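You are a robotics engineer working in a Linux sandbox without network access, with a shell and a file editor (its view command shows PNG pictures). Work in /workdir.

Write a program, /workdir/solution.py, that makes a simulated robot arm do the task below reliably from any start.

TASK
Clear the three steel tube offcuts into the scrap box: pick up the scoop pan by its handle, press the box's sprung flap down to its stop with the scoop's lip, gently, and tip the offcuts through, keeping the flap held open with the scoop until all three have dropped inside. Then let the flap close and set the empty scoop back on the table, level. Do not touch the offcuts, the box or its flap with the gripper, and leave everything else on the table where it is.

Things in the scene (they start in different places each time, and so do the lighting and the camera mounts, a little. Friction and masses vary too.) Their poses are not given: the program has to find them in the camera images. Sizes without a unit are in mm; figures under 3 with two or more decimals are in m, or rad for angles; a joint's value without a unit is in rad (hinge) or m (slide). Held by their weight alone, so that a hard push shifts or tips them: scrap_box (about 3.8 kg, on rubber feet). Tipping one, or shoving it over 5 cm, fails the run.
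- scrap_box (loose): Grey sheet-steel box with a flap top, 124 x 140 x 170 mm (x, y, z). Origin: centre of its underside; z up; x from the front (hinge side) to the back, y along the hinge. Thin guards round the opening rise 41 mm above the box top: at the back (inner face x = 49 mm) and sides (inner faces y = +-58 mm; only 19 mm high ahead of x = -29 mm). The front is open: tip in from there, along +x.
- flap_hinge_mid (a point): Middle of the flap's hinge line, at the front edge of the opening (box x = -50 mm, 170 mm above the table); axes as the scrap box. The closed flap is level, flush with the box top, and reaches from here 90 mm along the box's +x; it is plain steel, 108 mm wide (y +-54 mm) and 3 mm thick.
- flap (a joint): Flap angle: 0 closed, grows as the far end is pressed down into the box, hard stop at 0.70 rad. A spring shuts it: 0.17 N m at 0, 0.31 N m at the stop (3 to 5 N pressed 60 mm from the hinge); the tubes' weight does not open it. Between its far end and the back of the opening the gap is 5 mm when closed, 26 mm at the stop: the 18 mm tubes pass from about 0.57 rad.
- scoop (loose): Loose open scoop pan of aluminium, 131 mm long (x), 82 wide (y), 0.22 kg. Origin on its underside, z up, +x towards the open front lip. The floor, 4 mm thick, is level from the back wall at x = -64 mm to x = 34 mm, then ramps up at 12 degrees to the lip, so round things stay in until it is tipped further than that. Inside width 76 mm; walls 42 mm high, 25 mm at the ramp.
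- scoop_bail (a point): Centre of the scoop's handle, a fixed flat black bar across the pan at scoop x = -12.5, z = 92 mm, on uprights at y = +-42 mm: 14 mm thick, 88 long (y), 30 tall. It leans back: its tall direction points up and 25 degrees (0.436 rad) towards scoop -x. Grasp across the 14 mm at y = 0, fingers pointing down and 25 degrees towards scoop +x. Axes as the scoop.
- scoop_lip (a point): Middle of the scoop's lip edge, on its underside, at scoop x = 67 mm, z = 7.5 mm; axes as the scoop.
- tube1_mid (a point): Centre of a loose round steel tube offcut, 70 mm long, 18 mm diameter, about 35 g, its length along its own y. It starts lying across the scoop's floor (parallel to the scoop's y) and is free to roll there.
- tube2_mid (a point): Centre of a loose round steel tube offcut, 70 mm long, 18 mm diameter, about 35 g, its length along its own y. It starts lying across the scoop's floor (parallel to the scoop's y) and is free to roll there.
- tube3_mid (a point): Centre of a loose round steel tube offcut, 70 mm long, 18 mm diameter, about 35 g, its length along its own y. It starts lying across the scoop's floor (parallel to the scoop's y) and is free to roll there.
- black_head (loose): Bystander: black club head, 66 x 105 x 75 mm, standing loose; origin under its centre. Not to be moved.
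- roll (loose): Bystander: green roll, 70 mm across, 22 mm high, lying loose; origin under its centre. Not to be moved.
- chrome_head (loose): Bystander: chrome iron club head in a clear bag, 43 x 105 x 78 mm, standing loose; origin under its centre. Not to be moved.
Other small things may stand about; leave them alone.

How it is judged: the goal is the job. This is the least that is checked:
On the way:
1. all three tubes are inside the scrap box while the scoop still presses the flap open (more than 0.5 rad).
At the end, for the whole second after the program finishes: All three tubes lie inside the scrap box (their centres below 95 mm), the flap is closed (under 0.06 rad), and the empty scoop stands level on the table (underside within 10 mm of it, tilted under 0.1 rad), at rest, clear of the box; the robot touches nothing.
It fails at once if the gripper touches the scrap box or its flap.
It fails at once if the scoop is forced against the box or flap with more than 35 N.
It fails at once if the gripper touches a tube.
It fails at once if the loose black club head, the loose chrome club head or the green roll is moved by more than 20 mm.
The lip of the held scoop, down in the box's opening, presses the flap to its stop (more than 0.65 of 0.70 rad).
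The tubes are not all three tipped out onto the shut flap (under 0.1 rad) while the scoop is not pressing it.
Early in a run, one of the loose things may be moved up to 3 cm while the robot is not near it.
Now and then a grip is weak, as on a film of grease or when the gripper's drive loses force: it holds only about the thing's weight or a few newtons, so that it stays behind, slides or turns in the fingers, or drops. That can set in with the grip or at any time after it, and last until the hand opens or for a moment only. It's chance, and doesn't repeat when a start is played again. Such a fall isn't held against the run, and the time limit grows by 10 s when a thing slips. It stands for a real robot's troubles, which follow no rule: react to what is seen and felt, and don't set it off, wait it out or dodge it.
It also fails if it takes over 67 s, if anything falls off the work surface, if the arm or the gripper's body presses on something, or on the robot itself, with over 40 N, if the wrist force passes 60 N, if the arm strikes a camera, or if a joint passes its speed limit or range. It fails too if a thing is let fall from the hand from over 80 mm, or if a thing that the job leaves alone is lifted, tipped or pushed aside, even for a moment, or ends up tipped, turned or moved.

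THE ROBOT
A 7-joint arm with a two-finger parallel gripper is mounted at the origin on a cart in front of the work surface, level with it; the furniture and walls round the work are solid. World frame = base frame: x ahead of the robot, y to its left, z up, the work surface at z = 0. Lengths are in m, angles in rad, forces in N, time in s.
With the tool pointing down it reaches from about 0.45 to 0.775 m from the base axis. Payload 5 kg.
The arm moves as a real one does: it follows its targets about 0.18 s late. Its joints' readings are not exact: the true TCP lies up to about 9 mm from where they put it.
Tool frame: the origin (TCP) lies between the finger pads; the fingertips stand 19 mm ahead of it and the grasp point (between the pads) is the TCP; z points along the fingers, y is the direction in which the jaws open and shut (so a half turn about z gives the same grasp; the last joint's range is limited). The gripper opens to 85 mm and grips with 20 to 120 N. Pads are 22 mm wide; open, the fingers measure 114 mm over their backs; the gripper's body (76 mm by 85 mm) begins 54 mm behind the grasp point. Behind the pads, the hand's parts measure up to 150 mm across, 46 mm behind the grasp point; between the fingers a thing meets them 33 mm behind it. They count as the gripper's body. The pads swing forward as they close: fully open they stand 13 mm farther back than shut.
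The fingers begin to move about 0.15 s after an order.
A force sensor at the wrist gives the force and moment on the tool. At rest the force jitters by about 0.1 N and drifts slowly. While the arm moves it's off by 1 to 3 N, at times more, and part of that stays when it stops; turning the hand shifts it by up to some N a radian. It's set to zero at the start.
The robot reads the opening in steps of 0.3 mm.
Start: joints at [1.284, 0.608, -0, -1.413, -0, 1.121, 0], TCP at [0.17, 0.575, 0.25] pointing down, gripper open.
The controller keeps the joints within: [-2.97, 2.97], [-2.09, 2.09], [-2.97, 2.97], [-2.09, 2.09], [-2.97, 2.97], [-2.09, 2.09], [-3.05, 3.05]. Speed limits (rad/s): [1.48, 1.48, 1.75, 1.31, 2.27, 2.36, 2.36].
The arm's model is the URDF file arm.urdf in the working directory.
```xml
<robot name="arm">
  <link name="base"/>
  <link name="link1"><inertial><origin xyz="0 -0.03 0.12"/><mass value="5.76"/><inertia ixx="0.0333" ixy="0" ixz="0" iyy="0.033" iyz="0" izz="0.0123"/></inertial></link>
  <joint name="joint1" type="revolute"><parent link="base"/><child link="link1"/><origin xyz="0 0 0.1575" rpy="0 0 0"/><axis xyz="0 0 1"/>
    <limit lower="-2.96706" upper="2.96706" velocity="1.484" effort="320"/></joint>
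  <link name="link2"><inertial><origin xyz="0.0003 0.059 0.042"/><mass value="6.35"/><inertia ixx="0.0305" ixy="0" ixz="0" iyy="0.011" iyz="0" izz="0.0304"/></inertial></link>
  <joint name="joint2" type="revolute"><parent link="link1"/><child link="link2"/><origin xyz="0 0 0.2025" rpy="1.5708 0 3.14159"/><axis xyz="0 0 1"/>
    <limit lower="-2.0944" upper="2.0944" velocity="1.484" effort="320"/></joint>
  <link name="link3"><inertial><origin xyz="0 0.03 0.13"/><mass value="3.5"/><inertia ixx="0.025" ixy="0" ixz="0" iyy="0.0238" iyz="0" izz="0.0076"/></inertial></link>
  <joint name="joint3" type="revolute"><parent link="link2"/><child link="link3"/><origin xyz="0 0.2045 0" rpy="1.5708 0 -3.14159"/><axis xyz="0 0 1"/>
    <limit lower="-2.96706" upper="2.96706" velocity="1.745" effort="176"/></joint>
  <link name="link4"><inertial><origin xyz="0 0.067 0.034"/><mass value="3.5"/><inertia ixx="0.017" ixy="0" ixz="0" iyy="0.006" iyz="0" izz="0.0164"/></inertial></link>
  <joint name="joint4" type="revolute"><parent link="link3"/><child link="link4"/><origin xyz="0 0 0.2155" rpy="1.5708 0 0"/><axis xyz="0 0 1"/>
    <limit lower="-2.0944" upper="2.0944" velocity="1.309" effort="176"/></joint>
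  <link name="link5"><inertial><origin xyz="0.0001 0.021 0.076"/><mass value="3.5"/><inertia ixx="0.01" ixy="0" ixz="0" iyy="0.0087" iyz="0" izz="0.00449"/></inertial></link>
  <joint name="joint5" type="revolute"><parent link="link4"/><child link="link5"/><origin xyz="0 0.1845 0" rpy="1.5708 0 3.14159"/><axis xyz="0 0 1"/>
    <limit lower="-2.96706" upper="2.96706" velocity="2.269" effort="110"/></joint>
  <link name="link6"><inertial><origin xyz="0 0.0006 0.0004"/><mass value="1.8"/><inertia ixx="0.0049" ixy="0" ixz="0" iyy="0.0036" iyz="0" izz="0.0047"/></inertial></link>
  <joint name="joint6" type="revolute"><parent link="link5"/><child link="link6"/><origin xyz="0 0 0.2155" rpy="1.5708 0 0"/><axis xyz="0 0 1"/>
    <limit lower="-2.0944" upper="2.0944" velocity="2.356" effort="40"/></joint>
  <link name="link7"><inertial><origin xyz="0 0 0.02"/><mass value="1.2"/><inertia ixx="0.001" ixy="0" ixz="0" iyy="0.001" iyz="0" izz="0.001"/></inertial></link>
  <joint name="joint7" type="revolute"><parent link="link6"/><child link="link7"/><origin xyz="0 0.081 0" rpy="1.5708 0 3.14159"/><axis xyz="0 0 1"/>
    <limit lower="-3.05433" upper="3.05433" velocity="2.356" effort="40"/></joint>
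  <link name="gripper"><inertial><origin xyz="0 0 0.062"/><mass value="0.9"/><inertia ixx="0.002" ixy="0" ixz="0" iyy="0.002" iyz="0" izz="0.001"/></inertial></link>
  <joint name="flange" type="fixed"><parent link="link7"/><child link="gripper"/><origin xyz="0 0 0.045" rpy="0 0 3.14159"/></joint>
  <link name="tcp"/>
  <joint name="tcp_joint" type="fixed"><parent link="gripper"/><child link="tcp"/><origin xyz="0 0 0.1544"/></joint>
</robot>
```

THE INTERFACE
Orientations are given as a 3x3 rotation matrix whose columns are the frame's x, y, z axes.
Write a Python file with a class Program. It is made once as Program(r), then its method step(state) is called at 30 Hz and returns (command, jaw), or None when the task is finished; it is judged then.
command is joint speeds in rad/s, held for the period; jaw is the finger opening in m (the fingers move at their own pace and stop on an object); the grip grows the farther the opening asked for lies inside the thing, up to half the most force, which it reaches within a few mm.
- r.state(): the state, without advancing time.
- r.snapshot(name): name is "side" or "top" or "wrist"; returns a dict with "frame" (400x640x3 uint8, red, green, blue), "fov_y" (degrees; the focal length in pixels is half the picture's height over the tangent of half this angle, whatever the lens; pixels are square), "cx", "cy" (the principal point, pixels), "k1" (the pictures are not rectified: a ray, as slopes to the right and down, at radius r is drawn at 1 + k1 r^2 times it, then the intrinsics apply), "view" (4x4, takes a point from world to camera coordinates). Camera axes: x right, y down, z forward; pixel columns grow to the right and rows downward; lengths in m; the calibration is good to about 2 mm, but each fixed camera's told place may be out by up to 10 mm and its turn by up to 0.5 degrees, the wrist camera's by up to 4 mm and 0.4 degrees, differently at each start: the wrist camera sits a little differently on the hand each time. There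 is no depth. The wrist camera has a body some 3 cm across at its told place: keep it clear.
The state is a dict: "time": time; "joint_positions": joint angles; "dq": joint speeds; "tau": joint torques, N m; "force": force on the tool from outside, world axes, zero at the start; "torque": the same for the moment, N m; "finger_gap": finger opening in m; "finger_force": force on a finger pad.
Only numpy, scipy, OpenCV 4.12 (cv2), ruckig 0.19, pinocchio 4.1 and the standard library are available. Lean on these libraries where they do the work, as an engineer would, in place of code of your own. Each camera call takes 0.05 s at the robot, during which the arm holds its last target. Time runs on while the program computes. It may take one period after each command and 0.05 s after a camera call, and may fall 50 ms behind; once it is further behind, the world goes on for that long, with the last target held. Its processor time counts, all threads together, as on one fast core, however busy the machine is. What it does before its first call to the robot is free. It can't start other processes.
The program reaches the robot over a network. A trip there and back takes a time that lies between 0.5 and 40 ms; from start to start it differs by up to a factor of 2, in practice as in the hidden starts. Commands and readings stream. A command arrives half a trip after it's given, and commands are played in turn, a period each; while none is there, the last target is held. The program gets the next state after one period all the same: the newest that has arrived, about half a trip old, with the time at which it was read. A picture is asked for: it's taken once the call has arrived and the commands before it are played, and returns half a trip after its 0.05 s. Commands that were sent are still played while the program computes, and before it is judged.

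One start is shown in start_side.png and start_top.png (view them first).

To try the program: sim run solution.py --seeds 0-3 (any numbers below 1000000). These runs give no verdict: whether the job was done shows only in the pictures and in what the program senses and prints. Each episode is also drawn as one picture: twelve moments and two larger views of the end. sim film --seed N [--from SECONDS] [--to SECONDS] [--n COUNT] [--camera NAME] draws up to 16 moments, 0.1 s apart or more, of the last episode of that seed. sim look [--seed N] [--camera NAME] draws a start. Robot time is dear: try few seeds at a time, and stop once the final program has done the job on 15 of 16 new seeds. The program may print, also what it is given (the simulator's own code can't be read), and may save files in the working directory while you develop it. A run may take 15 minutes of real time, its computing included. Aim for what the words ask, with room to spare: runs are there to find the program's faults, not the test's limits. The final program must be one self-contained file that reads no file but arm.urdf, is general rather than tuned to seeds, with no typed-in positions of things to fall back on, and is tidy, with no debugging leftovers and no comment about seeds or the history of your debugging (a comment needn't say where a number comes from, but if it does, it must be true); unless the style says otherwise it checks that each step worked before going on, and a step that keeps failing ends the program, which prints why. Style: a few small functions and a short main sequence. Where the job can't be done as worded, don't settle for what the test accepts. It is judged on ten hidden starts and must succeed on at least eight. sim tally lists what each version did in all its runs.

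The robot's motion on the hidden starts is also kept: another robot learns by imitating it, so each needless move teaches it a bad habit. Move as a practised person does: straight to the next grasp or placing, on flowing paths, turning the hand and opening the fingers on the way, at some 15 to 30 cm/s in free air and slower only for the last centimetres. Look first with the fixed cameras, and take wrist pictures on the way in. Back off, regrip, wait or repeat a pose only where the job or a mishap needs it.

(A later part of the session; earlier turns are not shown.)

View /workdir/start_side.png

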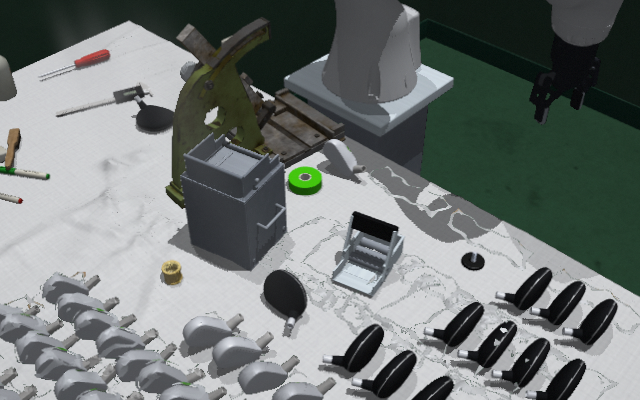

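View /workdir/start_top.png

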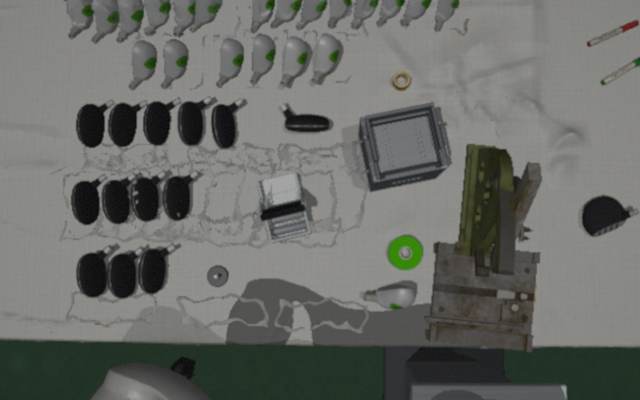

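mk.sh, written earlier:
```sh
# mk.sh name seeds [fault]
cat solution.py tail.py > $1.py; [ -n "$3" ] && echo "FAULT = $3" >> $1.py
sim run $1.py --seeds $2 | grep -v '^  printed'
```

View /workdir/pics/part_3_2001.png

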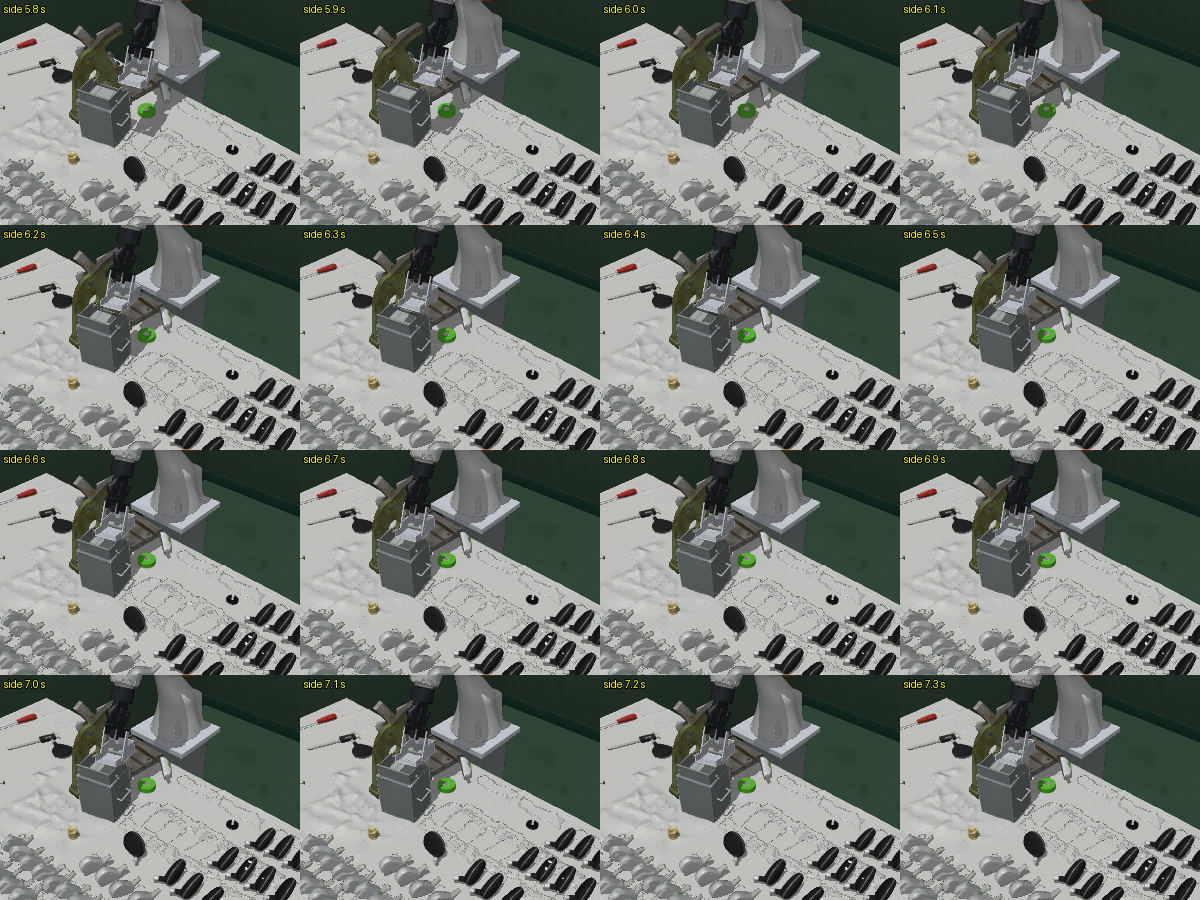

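```bash
cd /workdir && cat -n solution.py; cat mk.sh; cat tail.py; ls . data old
```

```text
     1	"""Tip three tube offcuts from a scoop into a flap-top scrap box, then put the scoop back.
     2	
     3	The scoop and the box are found by fitting block models to picture edges: roughly in the
     4	fixed cameras, closely in the wrist camera while moving. The flap's stop and the table are felt.
     5	"""
     6	import itertools
     7	from math import comb
     8	
     9	import cv2
    10	import numpy as np
    11	import pinocchio as pin
    12	from numpy.linalg import inv, norm
    13	from scipy.optimize import lsq_linear
    14	
    15	cv2.setNumThreads(1)
    16	
    17	
    18	class Failure(Exception):
    19	    """The job cannot go on."""
    20	
    21	
    22	class Mishap(Exception):
    23	    """A step went wrong in a way that another try may mend."""
    24	
    25	
    26	def require(ok, otherwise):
    27	    if not ok:
    28	        raise Mishap(otherwise)
    29	
    30	
    31	# ---------------------------------------------------------------- geometry
    32	
    33	SPACING = .002      # of the points along a model's edges
    34	
    35	
    36	def pose(x=0, y=0, z=0, yaw=0, pitch=0, roll=0):
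    37	    T = np.eye(4)
    38	    T[:3, :3] = pin.rpy.rpyToMatrix(roll, pitch, yaw)
    39	    T[:3, 3] = x, y, z
    40	    return T
    41	
    42	
    43	def coords(T):
    44	    """The arguments of pose() that give T."""
    45	    return np.r_[T[:3, 3], pin.rpy.matrixToRpy(T[:3, :3])[::-1]]
    46	
    47	
    48	def levelled(T):
    49	    return pose(*coords(T)[:4])
    50	
    51	
    52	def apply(T, points):
    53	    return points @ T[:3, :3].T + T[:3, 3]
    54	
    55	
    56	def bezier(poses, s):
    57	    n = len(poses) - 1
    58	    return pose(*sum(comb(n, i) * s ** i * (1 - s) ** (n - i) * coords(T) for i, T in enumerate(poses)))
    59	
    60	
    61	def block(xs, ys, zs, frame=np.eye(4)):
    62	    """A cuboid between bounds in mm, as the map onto it from the cube [-1, 1]^3."""
    63	    low, high = np.sort([xs, ys, zs]).T / 1000
    64	    return frame @ pose(*(low + high) / 2) @ np.diag(np.r_[(high - low) / 2, 1])
    65	
    66	
    67	def pair(xs, ys, zs, frame=np.eye(4)):
    68	    """A block and its mirror image in y."""
    69	    return [block(xs, side * np.array(ys), zs, frame) for side in (1, -1)]
    70	
    71	
    72	def hidden(points, eye, blocks):
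    73	    """Which points have a block between them and the eye."""
    74	    to_cube = inv(blocks)
    75	    start = (to_cube[:, :3, :3] @ eye + to_cube[:, :3, 3])[:, :, None]
    76	    ray = to_cube[:, :3, :3] @ (points - eye).T + 1e-9
    77	    a, b = (-1 - start) / ray, (1 - start) / ray
    78	    enter, leave = np.minimum(a, b).max(1), np.maximum(a, b).min(1)
    79	    return (np.minimum(leave, 1) - np.maximum(enter, 0) > 2e-3).any(0)
    80	
    81	
    82	class Shape:
    83	    """A solid made of blocks, with points and tangents along its outside edges."""
    84	
    85	    def __init__(self, blocks):
    86	        self.blocks = np.array(blocks)
    87	        to_cube, points, tangents = inv(self.blocks), [], []
    88	        for B, axis, a, b in itertools.product(blocks, range(3), (-1, 1), (-1, 1)):
    89	            half = norm(B[:3, :3], axis=0)
    90	            along, u, v = np.roll(B[:3, :3] / half, -axis, 1).T
    91	            n = int(2 * half[axis] / SPACING)
    92	            p = apply(B, np.roll(np.c_[np.linspace(-1, 1, 2 * n + 1)[1::2], [a] * n, [b] * n], axis, 1))
    93	            solid = sum((abs(to_cube[:, :3, :3] @ (p + 1e-4 * d).T + to_cube[:, :3, 3:]).max(1) < 1).any(0)
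    94	                        for d in (u + v, u - v, v - u, -u - v))
    95	            points += list(p[solid == 1])
    96	            tangents += [along] * (solid == 1).sum()
    97	        self.points, self.tangents = np.array(points), np.array(tangents)
    98	
    99	
   100	BAIL = pose(-.0125, 0, .092, pitch=-.436)
   101	RAMP = pose(.034, pitch=-.21)
   102	LIP = pose(.067, 0, .0075)
   103	HINGE = pose(-.05, 0, .17)
   104	FLAP_STOP = .70
   105	NOSE_UP = .1    # keeps the tubes against the back wall on the way
   106	# The hand frame lies at the TCP and has the axes of a rightly held scoop.
   107	HAND_TO_TCP = pose(pitch=-.436) @ pose(yaw=np.pi / 2, roll=np.pi)
   108	RIGHT_HOLD = pose(*-BAIL[:3, 3])
   109	
   110	BOX = Shape([block((-62, 62), (-70, 70), (2, 170)), block((-45.5, 40), (-54, 54), (169, 170.2)),
   111	             block((49, 55), (-62, 62), (170, 214)), *pair((-29, 49), (58, 62), (170, 211)),
   112	             *pair((-55, -29), (58, 62), (170, 189))])
   113	SCOOP = Shape([block((-6.7, 6.7), (-44, 44), (-15, 15), BAIL), *pair((-9, 9), (41, 44), (-88, 0), BAIL),
   114	               block((-63, 34), (-38, 38), (0, 4)), block((0, 34), (-38, 38), (0, 4), RAMP),
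   115	               block((-67, -63), (-38, 38), (0, 43)), *pair((-67, 32), (38, 41), (0, 43)),
   116	               *pair((0, 34), (38, 41), (0, 23), RAMP)])
   117	
   118	
   119	def gripper_blocks(gap):
   120	    """What the gripper hides from a camera, in the TCP frame."""
   121	    g = 500 * gap
   122	    return np.array([block((-38, 38), (-45, 45), (-150, -58)), *pair((-14, 14), (g - 3, g + 16), (-25, 21)),
   123	                     *pair((-17, 17), (g - 3, g + 45), (-90, -20))])
   124	
   125	
   126	# ---------------------------------------------------------------- vision
   127	
   128	# How far a fit may be expected to shift (x, y, z) and turn (about x, y, z).
   129	ON_TABLE = np.array([.02, .02, 1e-5, 1e-5, 1e-5, .1])
   130	UPRIGHT = np.array([.02, .02, .01, .005, .005, .1])
   131	LOOSE = np.array([.01, .01, .01, .1, .1, .1])
   132	# Looks from above: height, then nested rectangles (half x, half y, weight of their brightness).
   133	BOX_TOP = .175, [(.085, .09, .4), (.062, .07, -1), (.042, .052, .6)]
   134	BAIL_TOP = .092, [(.026, .058, 1), (.012, .044, -1)]
   135	# The steps of a search, and its spans in the TCP frame for a scoop that may have slipped.
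   136	GRID = np.array([.003, .003, .003, .05, .05, .05])
   137	IN_FINGERS = .009, .003, .021, .05, .25, 0
   138	MATCH, BOX_MATCH = .38, .55     # least mean edge strength of a true fit
   139	
   140	
   141	class Picture:
   142	    """A snapshot prepared for edge fitting; `screens` are blocks that hide parts of the scene."""
   143	
   144	    def __init__(self, shot, screens=()):
   145	        self.view, self.screens = shot["view"], list(screens)
   146	        self.eye = inv(self.view)[:3, 3]
   147	        self.focal = shot["frame"].shape[0] / 2 / np.tan(np.radians(shot["fov_y"]) / 2)
   148	        self.centre, self.k1 = np.array([shot["cx"], shot["cy"]]), shot["k1"]
   149	        self.shade = cv2.log(cv2.cvtColor(shot["frame"], cv2.COLOR_RGB2GRAY).astype("f4") + 25)
   150	        smooth = cv2.GaussianBlur(self.shade, (0, 0), .8)
   151	        self.slope = cv2.merge([cv2.Sobel(smooth, -1, *order, scale=1 / 8) for order in ((1, 0), (0, 1))])
   152	
   153	    def project(self, points):
   154	        p = apply(self.view, points)
   155	        ray = p[..., :2] / p[..., 2:]
   156	        return self.focal * ray * (1 + self.k1 * (ray ** 2).sum(-1, keepdims=True)) + self.centre
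   157	
   158	    def sample(self, points):
   159	        """Log brightness at a grid of world points."""
   160	        return cv2.remap(self.shade, self.project(points).astype("f4"), None, cv2.INTER_LINEAR,
   161	                         borderMode=cv2.BORDER_REPLICATE)
   162	
   163	    def visible(self, shape, T):
   164	        """The shape's edge points and tangents that are in sight when it is at T, some 4 pixels apart."""
   165	        p = apply(T, shape.points)
   166	        pixels = self.project(p)
   167	        length = norm(self.project(apply(T, shape.points + SPACING * shape.tangents)) - pixels, axis=1)
   168	        seen = np.diff(np.cumsum(length) // 4, prepend=0) > 0
   169	        seen &= (abs(pixels - self.centre) < self.centre - 10).all(1)
   170	        seen[seen] = ~hidden(p[seen], self.eye, np.array([*T @ shape.blocks, *self.screens]))
   171	        return shape.points[seen], shape.tangents[seen]
   172	
   173	    def outline(self, edges, T):
   174	        """Pixels and normals of edge points, and how the pixels move as T shifts and turns."""
   175	        p = apply(T, edges[0])
   176	        pixels = self.project(p)
   177	        shift = np.stack([self.project(p + d) - pixels for d in 1e-5 * np.eye(3)], -1) / 1e-5
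   178	        along = np.einsum("nij,nj->ni", shift, edges[1] @ T[:3, :3].T)
   179	        normal = along[:, ::-1] * [1, -1] / norm(along, axis=1, keepdims=True)
   180	        return pixels, normal, np.concatenate([shift, np.cross((p - T[:3, 3])[:, None], shift)], 2)
   181	
   182	    def contrast(self, pixels, normal):
   183	        """Strength, 0 to 1, of an edge with each row's normal at that row's pixels."""
   184	        g = cv2.remap(self.slope, pixels.astype("f4"), None, cv2.INTER_LINEAR)
   185	        nx, ny = normal.astype("f4").T[:, :, None]
   186	        across = np.maximum(abs(g[..., 0] * nx + g[..., 1] * ny) - abs(g[..., 0] * ny - g[..., 1] * nx), 0)
   187	        return across / (across + .02)
   188	
   189	
   190	def fit(shape, T, pic, slack):
   191	    """Pull the shape's edges onto the picture's. Returns the pose and the mean edge strength."""
   192	    edges = pic.visible(shape, T)
   193	    if len(edges[0]) < 30:
   194	        return T, 0
   195	    offsets = np.arange(-6, 6.1, .5)
   196	    T, moved, prior = T.copy(), np.zeros(6), np.diag(4 / slack ** 2)
   197	    for width in (2.5, 2.5, 2, 2, 1.5, 1.5, 1.2, 1, 1, 1, 1, 1):
   198	        pixels, normal, J = pic.outline(edges, T)
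   199	        strength = pic.contrast(pixels[:, None] + offsets[:, None] * normal[:, None], normal)
   200	        peak = strength >= cv2.dilate(strength, np.ones((1, 3)))
   201	        w = peak * strength ** 2 * np.exp(-.5 * (offsets / width) ** 2)
   202	        w /= w.sum(1, keepdims=True) + .15
   203	        A = np.einsum("ni,nij->nj", normal, J)
   204	        step = np.linalg.solve(A.T @ (A * w.sum(1)[:, None]) + prior, A.T @ (w @ offsets) - prior @ moved)
   205	        moved += step
   206	        T[:3, 3] += step[:3]
   207	        T[:3, :3] = pin.exp3(step[3:]) @ T[:3, :3]
   208	    return T, strength[:, len(offsets) // 2].mean()
   209	
   210	
   211	def search(shape, T, pic, spans, slack, frame=None):
   212	    """Fit the shape, starting from the best match within shifts and turns `spans` about a frame near T."""
   213	    edges = [e[::3] for e in pic.visible(shape, T)]
   214	    if len(edges[0]) < 10:
   215	        return T, 0
   216	    frame = T if frame is None else frame
   217	    steps = [step * np.arange(-round(span / step), round(span / step) + 1) for span, step in zip(spans, GRID)]
   218	    moves = np.array(np.meshgrid(*steps)).reshape(6, -1).T
   219	    pixels, normal, J = pic.outline(edges, T)
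   220	    to_world = np.kron(np.eye(2), T[:3, :3]) @ pin.SE3(inv(T) @ frame).action
   221	    pixels = pixels.astype("f4")[:, None] + moves.astype("f4") @ (J @ to_world).transpose(0, 2, 1).astype("f4")
   222	    score = pic.contrast(pixels, normal).mean(0) - .002 * norm(moves / GRID, axis=1)
   223	    best = moves[score.argmax()]
   224	    stayed = fit(shape, T, pic, slack)
   225	    moved = fit(shape, frame @ pose(*best[:3], *best[:2:-1]) @ inv(frame) @ T, pic, slack)
   226	    return moved if moved[1] > stayed[1] + .01 else stayed
   227	
   228	
   229	def level(shift, turn):
   230	    """Search spans for a thing that may have slid and turned on the table."""
   231	    return shift, shift, 0, 0, 0, turn
   232	
   233	
   234	def candidates(top, height, rectangles, count=3, cell=.004):
   235	    """The places within the arm's reach that look most like the given rectangles from above."""
   236	    X, Y = np.mgrid[.1:.8:cell, -.5:.8:cell]
   237	    plan = top.sample(np.dstack([X, Y, 0 * X + height]))
   238	    half = int(np.hypot(*rectangles[0][:2]) / cell)
   239	    a, b = np.mgrid[-half:half + 1, -half:half + 1] * cell
   240	    yaws, scores = np.radians(np.arange(-90, 90, 9)), []
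   241	    for yaw in yaws:
   242	        u, v = abs(a * np.cos(yaw) + b * np.sin(yaw)), abs(b * np.cos(yaw) - a * np.sin(yaw))
   243	        zone = sum((u < x) & (v < y) for x, y, _ in rectangles)
   244	        kernel = sum(w * (zone == i) / (zone == i).sum() for i, (_, _, w) in enumerate(rectangles, 1))
   245	        scores.append(cv2.filter2D(plan, -1, kernel.astype("f4")))
   246	    scores = np.array(scores)
   247	    best = scores.max(0) * (np.hypot(X, Y) > .45) * (np.hypot(X, Y) < .775)
   248	    for _ in range(count):
   249	        i, j = np.unravel_index(best.argmax(), best.shape)
   250	        yield pose(X[i, j], Y[i, j], yaw=yaws[scores[:, i, j].argmax()])
   251	        best[np.hypot(X - X[i, j], Y - Y[i, j]) < .05] = 0
   252	
   253	
   254	def locate(name, shape, looks, turns, top, side):
   255	    """A standing thing's pose: the mean of what the two fixed cameras make of it."""
   256	    found = []
   257	    for place, turn in itertools.product(candidates(top, *looks), turns):
   258	        A, a = search(shape, place @ pose(yaw=turn), top, level(.021, .15), ON_TABLE)
   259	        B, b = search(shape, A, side, level(.03, 0), ON_TABLE)
   260	        found.append(((a + b) / 2, bezier([A, B], .5)))
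   261	    score, T = max(found, key=lambda f: f[0])
   262	    if score < MATCH:
   263	        raise Failure(f"the {name} is not seen standing within reach")
   264	    return T
   265	
   266	
   267	# ---------------------------------------------------------------- arm
   268	
   269	DT = 1 / 30
   270	OPEN, SHUT = .05, 0.
   271	FIRM = 30           # N on a pad; less is a weak grip
   272	KNOCK = 18          # N at the wrist; more stops a move
   273	CREEP = .007        # m/s while feeling for contact
   274	TOP_SHARE = .8      # of the joints' speed limits
   275	TRIES = 3           # for each kind of mishap
   276	LAST_RETRY = 45     # s; a later one would not end in time
   277	MODEL = pin.buildModelFromUrdf("arm.urdf")
   278	DATA, TCP = MODEL.createData(), MODEL.getFrameId("tcp")
   279	JOINT_LIMIT = MODEL.upperPositionLimit - .02
   280	
   281	
   282	def hand_at(q):
   283	    pin.framesForwardKinematics(MODEL, DATA, q)
   284	    return DATA.oMf[TCP].homogeneous @ inv(HAND_TO_TCP)
   285	
   286	
   287	def joints_for(hand, q, rounds=3):
   288	    """Damped least-squares inverse kinematics from q. At a joint's limit the hand's tilt gives way."""
   289	    weight = np.array([1, 1, 1, .1, .1, .1])
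   290	    for _ in range(rounds):
   291	        now = hand_at(q)
   292	        error = weight * np.r_[hand[:3, 3] - now[:3, 3], pin.log3(hand[:3, :3] @ now[:3, :3].T)]
   293	        J = weight[:, None] * pin.computeFrameJacobian(MODEL, DATA, q, TCP, pin.LOCAL_WORLD_ALIGNED)
   294	        upright_elbow = -.01 * q * np.eye(7)[2]
   295	        bounds = np.maximum(-JOINT_LIMIT - q, -.2), np.minimum(JOINT_LIMIT - q, .2)
< truncated lines 296-364 >
...ng on the table")
   365	                self.emptied = self.flap_is_clear()
   366	                require(self.emptied, "the flap is not shut and clear")
   367	                return
   368	            except Mishap as what:
   369	                print(f"At {self.state['time']:.1f} s: {what}")
   370	                mishaps.append(str(what))
   371	                if mishaps.count(str(what)) >= TRIES or self.state["time"] > LAST_RETRY:
   372	                    raise Failure(f"no more tries: {what}")
   373	
   374	    # -- moving
   375	
   376	    def go(self, q):
   377	        """Command one period, then feel for a lost or weak grip."""
   378	        self.speeds, self.q = (q - self.q) / DT, q
   379	        yield self.speeds, self.jaw
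   380	        weak = self.holding and self.state["finger_force"] < FIRM
   381	        self.hold_in_doubt |= self.weak_steps > 0 and not weak
   382	        self.weak_steps = self.weak_steps + 1 if weak else 0
   383	        if self.holding and self.state["finger_gap"] < .008:
   384	            self.holding = False
   385	            raise Mishap("the scoop left the fingers")
   386	        if self.first_hold is not None and self.weak_steps > 8:
   387	            require(self.over_box(), "the grip is weak")
   388	
   389	    def wait(self, seconds):
   390	        for _ in range(round(seconds / DT)):
   391	            yield from self.go(self.q)
   392	
   393	    def brake(self):
   394	        for speeds in np.linspace(self.speeds, 0, 8)[1:]:
   395	            yield from self.go(self.q + speeds * DT)
   396	
   397	    def stop_dead(self):
   398	        """Take the lagging target back to where the arm is."""
   399	        here = self.state["joint_positions"]
   400	        most = TOP_SHARE * DT * MODEL.velocityLimit
   401	        for q in np.linspace(self.q, here, 2 + int((abs(here - self.q) / most).max()))[1:]:
   402	            yield from self.go(q)
   403	        self.speeds = np.zeros(7)
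   404	
   405	    def lip(self):
   406	        return hand_at(self.q) @ self.hold @ LIP
   407	
   408	    def over_box(self):
   409	        return norm((self.lip() - self.box)[:2, 3]) < .12
   410	
   411	    def follow(self, path, seconds, looks=()):
   412	        """Move the lip along path(0..1). Looks (share of the time, function) may shift the path on the way."""
   413	        def hand(u):
   414	            return coords(path(u * u * (3 - 2 * u)) @ inv(self.hold @ LIP))
   415	
   416	        u, looks, limit = 0, list(looks), max(KNOCK, norm(self.state["force"]) + 5)
   417	        offset = np.tile(coords(hand_at(self.q)) - hand(0), (2, 1))     # fades out through two filters
   418	        while u < 1 or norm(offset[1, :3]) > 1e-3:
   419	            if norm(self.state["force"]) > limit:
   420	                yield from self.stop_dead()
   421	                raise Mishap("the hand met something")
   422	            if self.holding and self.hold_in_doubt:
   423	                looks.insert(0, (u, self.look_at_hold))
   424	            if looks and u >= looks[0][0]:
   425	                before = hand(u)
   426	                looks.pop(0)[1]()
   427	                offset += before - hand(u)
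   428	            offset += .25 * np.array([-offset[0], offset[0] - offset[1]])
   429	            du = min(DT / seconds / max(1, norm(offset[1, :3]) / .015), 1 - u)
   430	            q = joints_for(pose(*hand(u + du) + offset[1]), self.q)
   431	            share = 1 / max(1, (abs(q - self.q) / (TOP_SHARE * DT * MODEL.velocityLimit)).max())
   432	            u += share * du
   433	            yield from self.go(self.q + share * (q - self.q))
   434	
   435	    def glide(self, points, seconds, looks=()):
   436	        """Follow a Bezier curve from here through the lip poses that points() gives."""
   437	        start = hand_at(self.q)
   438	        yield from self.follow(lambda s: bezier([start @ self.hold @ LIP, *points()], s), seconds, looks)
   439	
   440	    def press(self, direction, travel, force):
   441	        """Creep on until the opposing force has grown by `force`, and stay there. False if it never does."""
   442	        start, base = hand_at(self.q), self.state["force"]
   443	        for d in np.arange(0, travel, CREEP * DT):
   444	            if (base - self.state["force"]) @ direction > force or norm(self.state["force"]) > KNOCK:
   445	                yield from self.stop_dead()
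   446	                return True
   447	            yield from self.go(joints_for(pose(*d * direction) @ start, self.q))
   448	        return False
   449	
   450	    # -- looking
   451	
   452	    def survey(self):
   453	        top, side = Picture(self.r.snapshot("top")), Picture(self.r.snapshot("side"))
   454	        self.scoop = locate("scoop", SCOOP, BAIL_TOP, (0, np.pi), top, side)
   455	        self.box = locate("scrap box", BOX, BOX_TOP, (0, np.pi / 2, -np.pi / 2), top, side)
   456	
   457	    def wrist_picture(self):
   458	        """A picture, and where the hand was when it was taken."""
   459	        shot = self.r.snapshot("wrist")
   460	        hand = inv(shot["view"]) @ self.hand_in_camera
   461	        shot = dict(shot, view=self.hand_in_camera @ inv(hand @ self.camera_shift))
   462	        return Picture(shot, hand @ HAND_TO_TCP @ gripper_blocks(self.state["finger_gap"])), hand
   463	
   464	    def look_at_scoop(self):
   465	        T, score = search(SCOOP, self.scoop, self.wrist_picture()[0], level(.048, .2), UPRIGHT)
   466	        if score > MATCH:
   467	            self.scoop = levelled(T)
   468	        return score > MATCH
   469	
   470	    def look_at_box(self, pic, slack):
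   471	        T, score = search(BOX, self.box, pic, level(.051, .1), slack)
   472	        if score > BOX_MATCH:
   473	            self.box = levelled(T)
   474	        return score > BOX_MATCH
   475	
   476	    def look_at_hold(self):
   477	        """Measure the scoop in the fingers. Returns the picture, with the scoop marked as hiding things."""
   478	        pic, hand = self.wrist_picture()
   479	        T, score = search(SCOOP, hand @ self.hold, pic, IN_FINGERS, LOOSE, hand @ HAND_TO_TCP)
   480	        self.hold_in_doubt = False
   481	        if score > MATCH:
   482	            self.hold = inv(hand) @ T
   483	        if self.first_hold is not None:
   484	            shift, turn = np.split(coords(inv(self.first_hold) @ self.hold), 2)
   485	            require(score > MATCH and norm(shift) < .009 and norm(turn) < .08, "the scoop slipped in the fingers")
   486	        pic.screens += list(T @ SCOOP.blocks)
   487	        return pic
   488	
   489	    def centre_camera(self):
   490	        """The gripped handle lies midway between the pads, so any offset seen across them is the camera's."""
   491	        across = HAND_TO_TCP[:3, 1]
   492	        shift = pose(*-across * (across @ (self.hold @ BAIL)[:3, 3]))
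   493	        self.camera_shift, self.hold = shift @ self.camera_shift, shift @ self.hold
   494	
   495	    def flap_is_clear(self):
   496	        """A shut flap shows a thin dark slot behind its far end; a tube left on it covers that slot."""
   497	        top = Picture(self.r.snapshot("top"))
   498	        require(self.look_at_box(top, ON_TABLE), "the box is not seen from above")
   499	        x, y = np.meshgrid([.034, .04, .042, .044], np.linspace(-.012, .012, 13), indexing="ij")
   500	        shade = top.sample(apply(self.box, np.dstack([x, y, 0 * x + HINGE[2, 3]])))
   501	        return np.median(shade[0] - shade[1:], axis=1).max() > .22
   502	
   503	    # -- steps
   504	
   505	    def pick_up(self):
   506	        if not reaches(self.scoop @ inv(RIGHT_HOLD), self.q):
   507	            raise Failure("the scoop's handle is out of reach")
   508	        distance = norm((self.scoop @ LIP - self.lip())[:3, 3])
   509	
   510	        def points():
   511	            return [self.scoop @ pose(*back * distance * BAIL[:3, 2]) @ LIP for back in (.45, .27, 0)]
   512	
   513	        yield from self.glide(points, .7 + distance / .22, [
   514	            (.45, self.look_at_scoop),
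   515	            (.62, lambda: require(self.look_at_scoop(), "the scoop is not seen under the hand")),
   516	            (.78, self.look_at_scoop)])
   517	        self.jaw = SHUT
   518	        yield from self.wait(.6)
   519	        require(.01 < self.state["finger_gap"] < .017, "the fingers did not close on the handle")
   520	        self.holding = True
   521	        self.look_at_hold()
   522	        self.centre_camera()
   523	        self.first_hold, self.home = self.hold, levelled(self.lip())
   524	
   525	    def carry(self):
   526	        def points():
   527	            raised, over = self.home @ pose(pitch=-NOSE_UP), self.box @ pour_path(0, 0)
   528	            return [pose(z=.19) @ raised, pose(z=.31) @ raised, pose(z=.1) @ over, pose(z=.06) @ over, over]
   529	
   530	        def box_from_wrist():
   531	            return self.look_at_box(self.look_at_hold(), UPRIGHT)
   532	
   533	        yield from self.glide(points, 3, [
   534	            (.16, self.look_at_hold),
   535	            (.45, lambda: self.look_at_box(Picture(self.r.snapshot("side")), ON_TABLE)),
   536	            (.72, box_from_wrist),
   537	            (.82, lambda: require(box_from_wrist(), "the box is not seen under the scoop"))])
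   538	
   539	    def pour(self):
   540	        """Once begun, the pour is seen through even if the grip slips, so that no tube stays on the flap."""
   541	        self.first_hold = None
   542	        tilt = steepest_tilt(self.box, self.hold, self.q)
   543	        yield from self.follow(lambda s: self.box @ pour_path(s, tilt), 2.2)
   544	        open_flap = self.box @ HINGE @ pose(pitch=FLAP_STOP)
   545	        felt = yield from self.press(-open_flap[:3, 2], .022, 4)
   546	        yield from self.wait(.3)
   547	        self.look_at_hold()
   548	        require(felt and (inv(open_flap) @ self.lip())[2, 3] < .005, "the flap did not reach its stop")
   549	        self.emptied = True
   550	
   551	    def put_down(self, margin):
   552	        """Take the scoop back to its place, feel for the table over the last `margin`, and let go."""
   553	        lip = self.lip()
   554	        across, height = norm((lip - self.home)[:2, 3]), (lip - self.home)[2, 3]
   555	        points = [pose(z=z) @ self.home for z in (height, .7 * height, margin)]
   556	        if self.over_box():
   557	            x, y, _, yaw, pitch, _ = coords(lip)
   558	            points = [pose(x, y, .29, yaw, .55 * pitch), pose(z=.14) @ self.box @ pour_path(.5, NOSE_UP),
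   559	                      *[pose(z=z) @ self.home for z in (.3, .2, margin)]]
   560	        if height > margin:
   561	            yield from self.glide(lambda: points, 1 + (across + height) / .17, [(.8, self.look_at_hold)])
   562	        yield from self.press(np.array([0, 0, -1]), min(height, margin) + .008, 2.5)
   563	        self.scoop = levelled(self.lip() @ inv(LIP))
   564	        yield from self.let_go()
   565	
   566	    def let_go(self):
   567	        self.jaw, self.holding, self.hold = OPEN, False, RIGHT_HOLD
   568	        yield from self.wait(.35)
   569	
   570	    def withdraw(self):
   571	        away = pose(*.07 * (self.lip() @ BAIL)[:3, 2]) @ self.lip()
   572	        yield from self.glide(lambda: [away], .6)
   573	
   574	    def recover(self):
   575	        """Stop, set the scoop down if it is still in the fingers, and find it again."""
   576	        self.first_hold = None
   577	        yield from self.brake()
   578	        if self.holding:
   579	            self.look_at_hold()
   580	            yield from self.put_down(margin=.015)
   581	        else:
   582	            yield from self.let_go()
   583	        seen = self.look_at_scoop()
   584	        if self.emptied or not seen:
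   585	            yield from self.withdraw()
   586	        if not seen:
   587	            yield from self.glide(lambda: [pose(z=.1) @ self.lip_at_start, self.lip_at_start], 2.5)
   588	            yield from self.wait(.2)
   589	            self.survey()
# mk.sh name seeds [fault]
cat solution.py tail.py > $1.py; [ -n "$3" ] && echo "FAULT = $3" >> $1.py
sim run $1.py --seeds $2 | grep -v '^  printed'


# ======== development logging
import pickle as _pk, time as _tm, sys as _sys
_P = Program
FAULT = None
_LOG = dict(steps=[], shots=[], fits=[])
_search = search
def search(shape, T, pic, *a):
    R = _search(shape, T, pic, *a)
    _LOG['fits'].append(dict(shot=len(_LOG['shots'])-1, shape='box' if shape is BOX else 'scoop', T0=T, T=R[0], score=R[1], screens=pic.screens, view=pic.view))
    return R
class _R:
    def __init__(s, r, p): s.r = r; s.p = p
    def state(s): return s.r.state()
    def snapshot(s, n):
        a = s.r.snapshot(n); _LOG['shots'].append(dict(a, name=n, t=s.p.state['time'])); return a
class Program(_P):
    def __init__(s, r):
        _P.__init__(s, _R(r, s)); s.tag = _tm.time_ns() % 10**8; s.last = None; print('log', s.tag)
    def step(s, st):
        c = _tm.process_time()
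        try: out = _P.step(s, st)
        except Exception:
            import traceback; print(traceback.format_exc()); out = None
        if out is not None and FAULT:
            t0, t1, jaw = FAULT
            if st['time'] > t0 and s.jaw > 0: s.cured = True
            if t0 < st['time'] < t1 and not getattr(s, 'cured', 0): out = out[0], jaw
        g = s.script; names = []
        while g is not None and getattr(g, 'gi_frame', None): names.append(g.gi_code.co_name); g = g.gi_yieldfrom
        ph = '/'.join(names[1:])
        _LOG['steps'].append(dict(st, q=s.q.copy(), jaw=s.jaw, phase=ph, hold=s.hold, box=getattr(s, 'box', None), scoop=getattr(s, 'scoop', None), cpu=_tm.process_time()-c))
        if out is None or len(_LOG['steps']) % 150 == 0 and False:
            _LOG['c2h'] = s.hand_in_camera
            _pk.dump(_LOG, open(f'data/r{s.tag}.pkl', 'wb'))
        return out
.:
arm.urdf
c1.py
d0.py
d1.py
d2.py
d3.py
data
dev.py
fl2.py
fl3.py
flap.py
kin.py
mk.sh
mont.py
o1
o2
off.py
old
out.txt
pics
probe.py
probe2.py
rep.py
show.py
solution.py
start_side.png
start_top.png
summ.py
t.py
tail.py
vis.py

data:
r7292484.pkl
r82362799.pkl
s0.pkl
s1.pkl
s10.pkl
s11.pkl
s2.pkl
s3.pkl
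s4.pkl
s5.pkl
s6.pkl
s7.pkl
s8.pkl
s9.pkl
w182781228.pkl
w882803496.pkl
w997953900.pkl

old:
r10237837.pkl
r12164029.pkl
r13842635.pkl
r14019447.pkl
r19510147.pkl
r21774897.pkl
r22912549.pkl
r23871453.pkl
r24180781.pkl
r2550646.pkl
r2603451.pkl
r28513077.pkl
r30273004.pkl
r33767289.pkl
r42979856.pkl
r45861677.pkl
r53184342.pkl
r5678129.pkl
r57359572.pkl
r60625262.pkl
r62268404.pkl
r62705255.pkl
r6342226.pkl
r65152052.pkl
r74327356.pkl
r7486191.pkl
r7719241.pkl
r79053413.pkl
r79967486.pkl
r80537156.pkl
r87452336.pkl
r87467124.pkl
r88449916.pkl
r91790956.pkl
r92357260.pkl
r9322131.pkl
r94283474.pkl
r96733594.pkl
r98438367.pkl
r98618260.pkl
```

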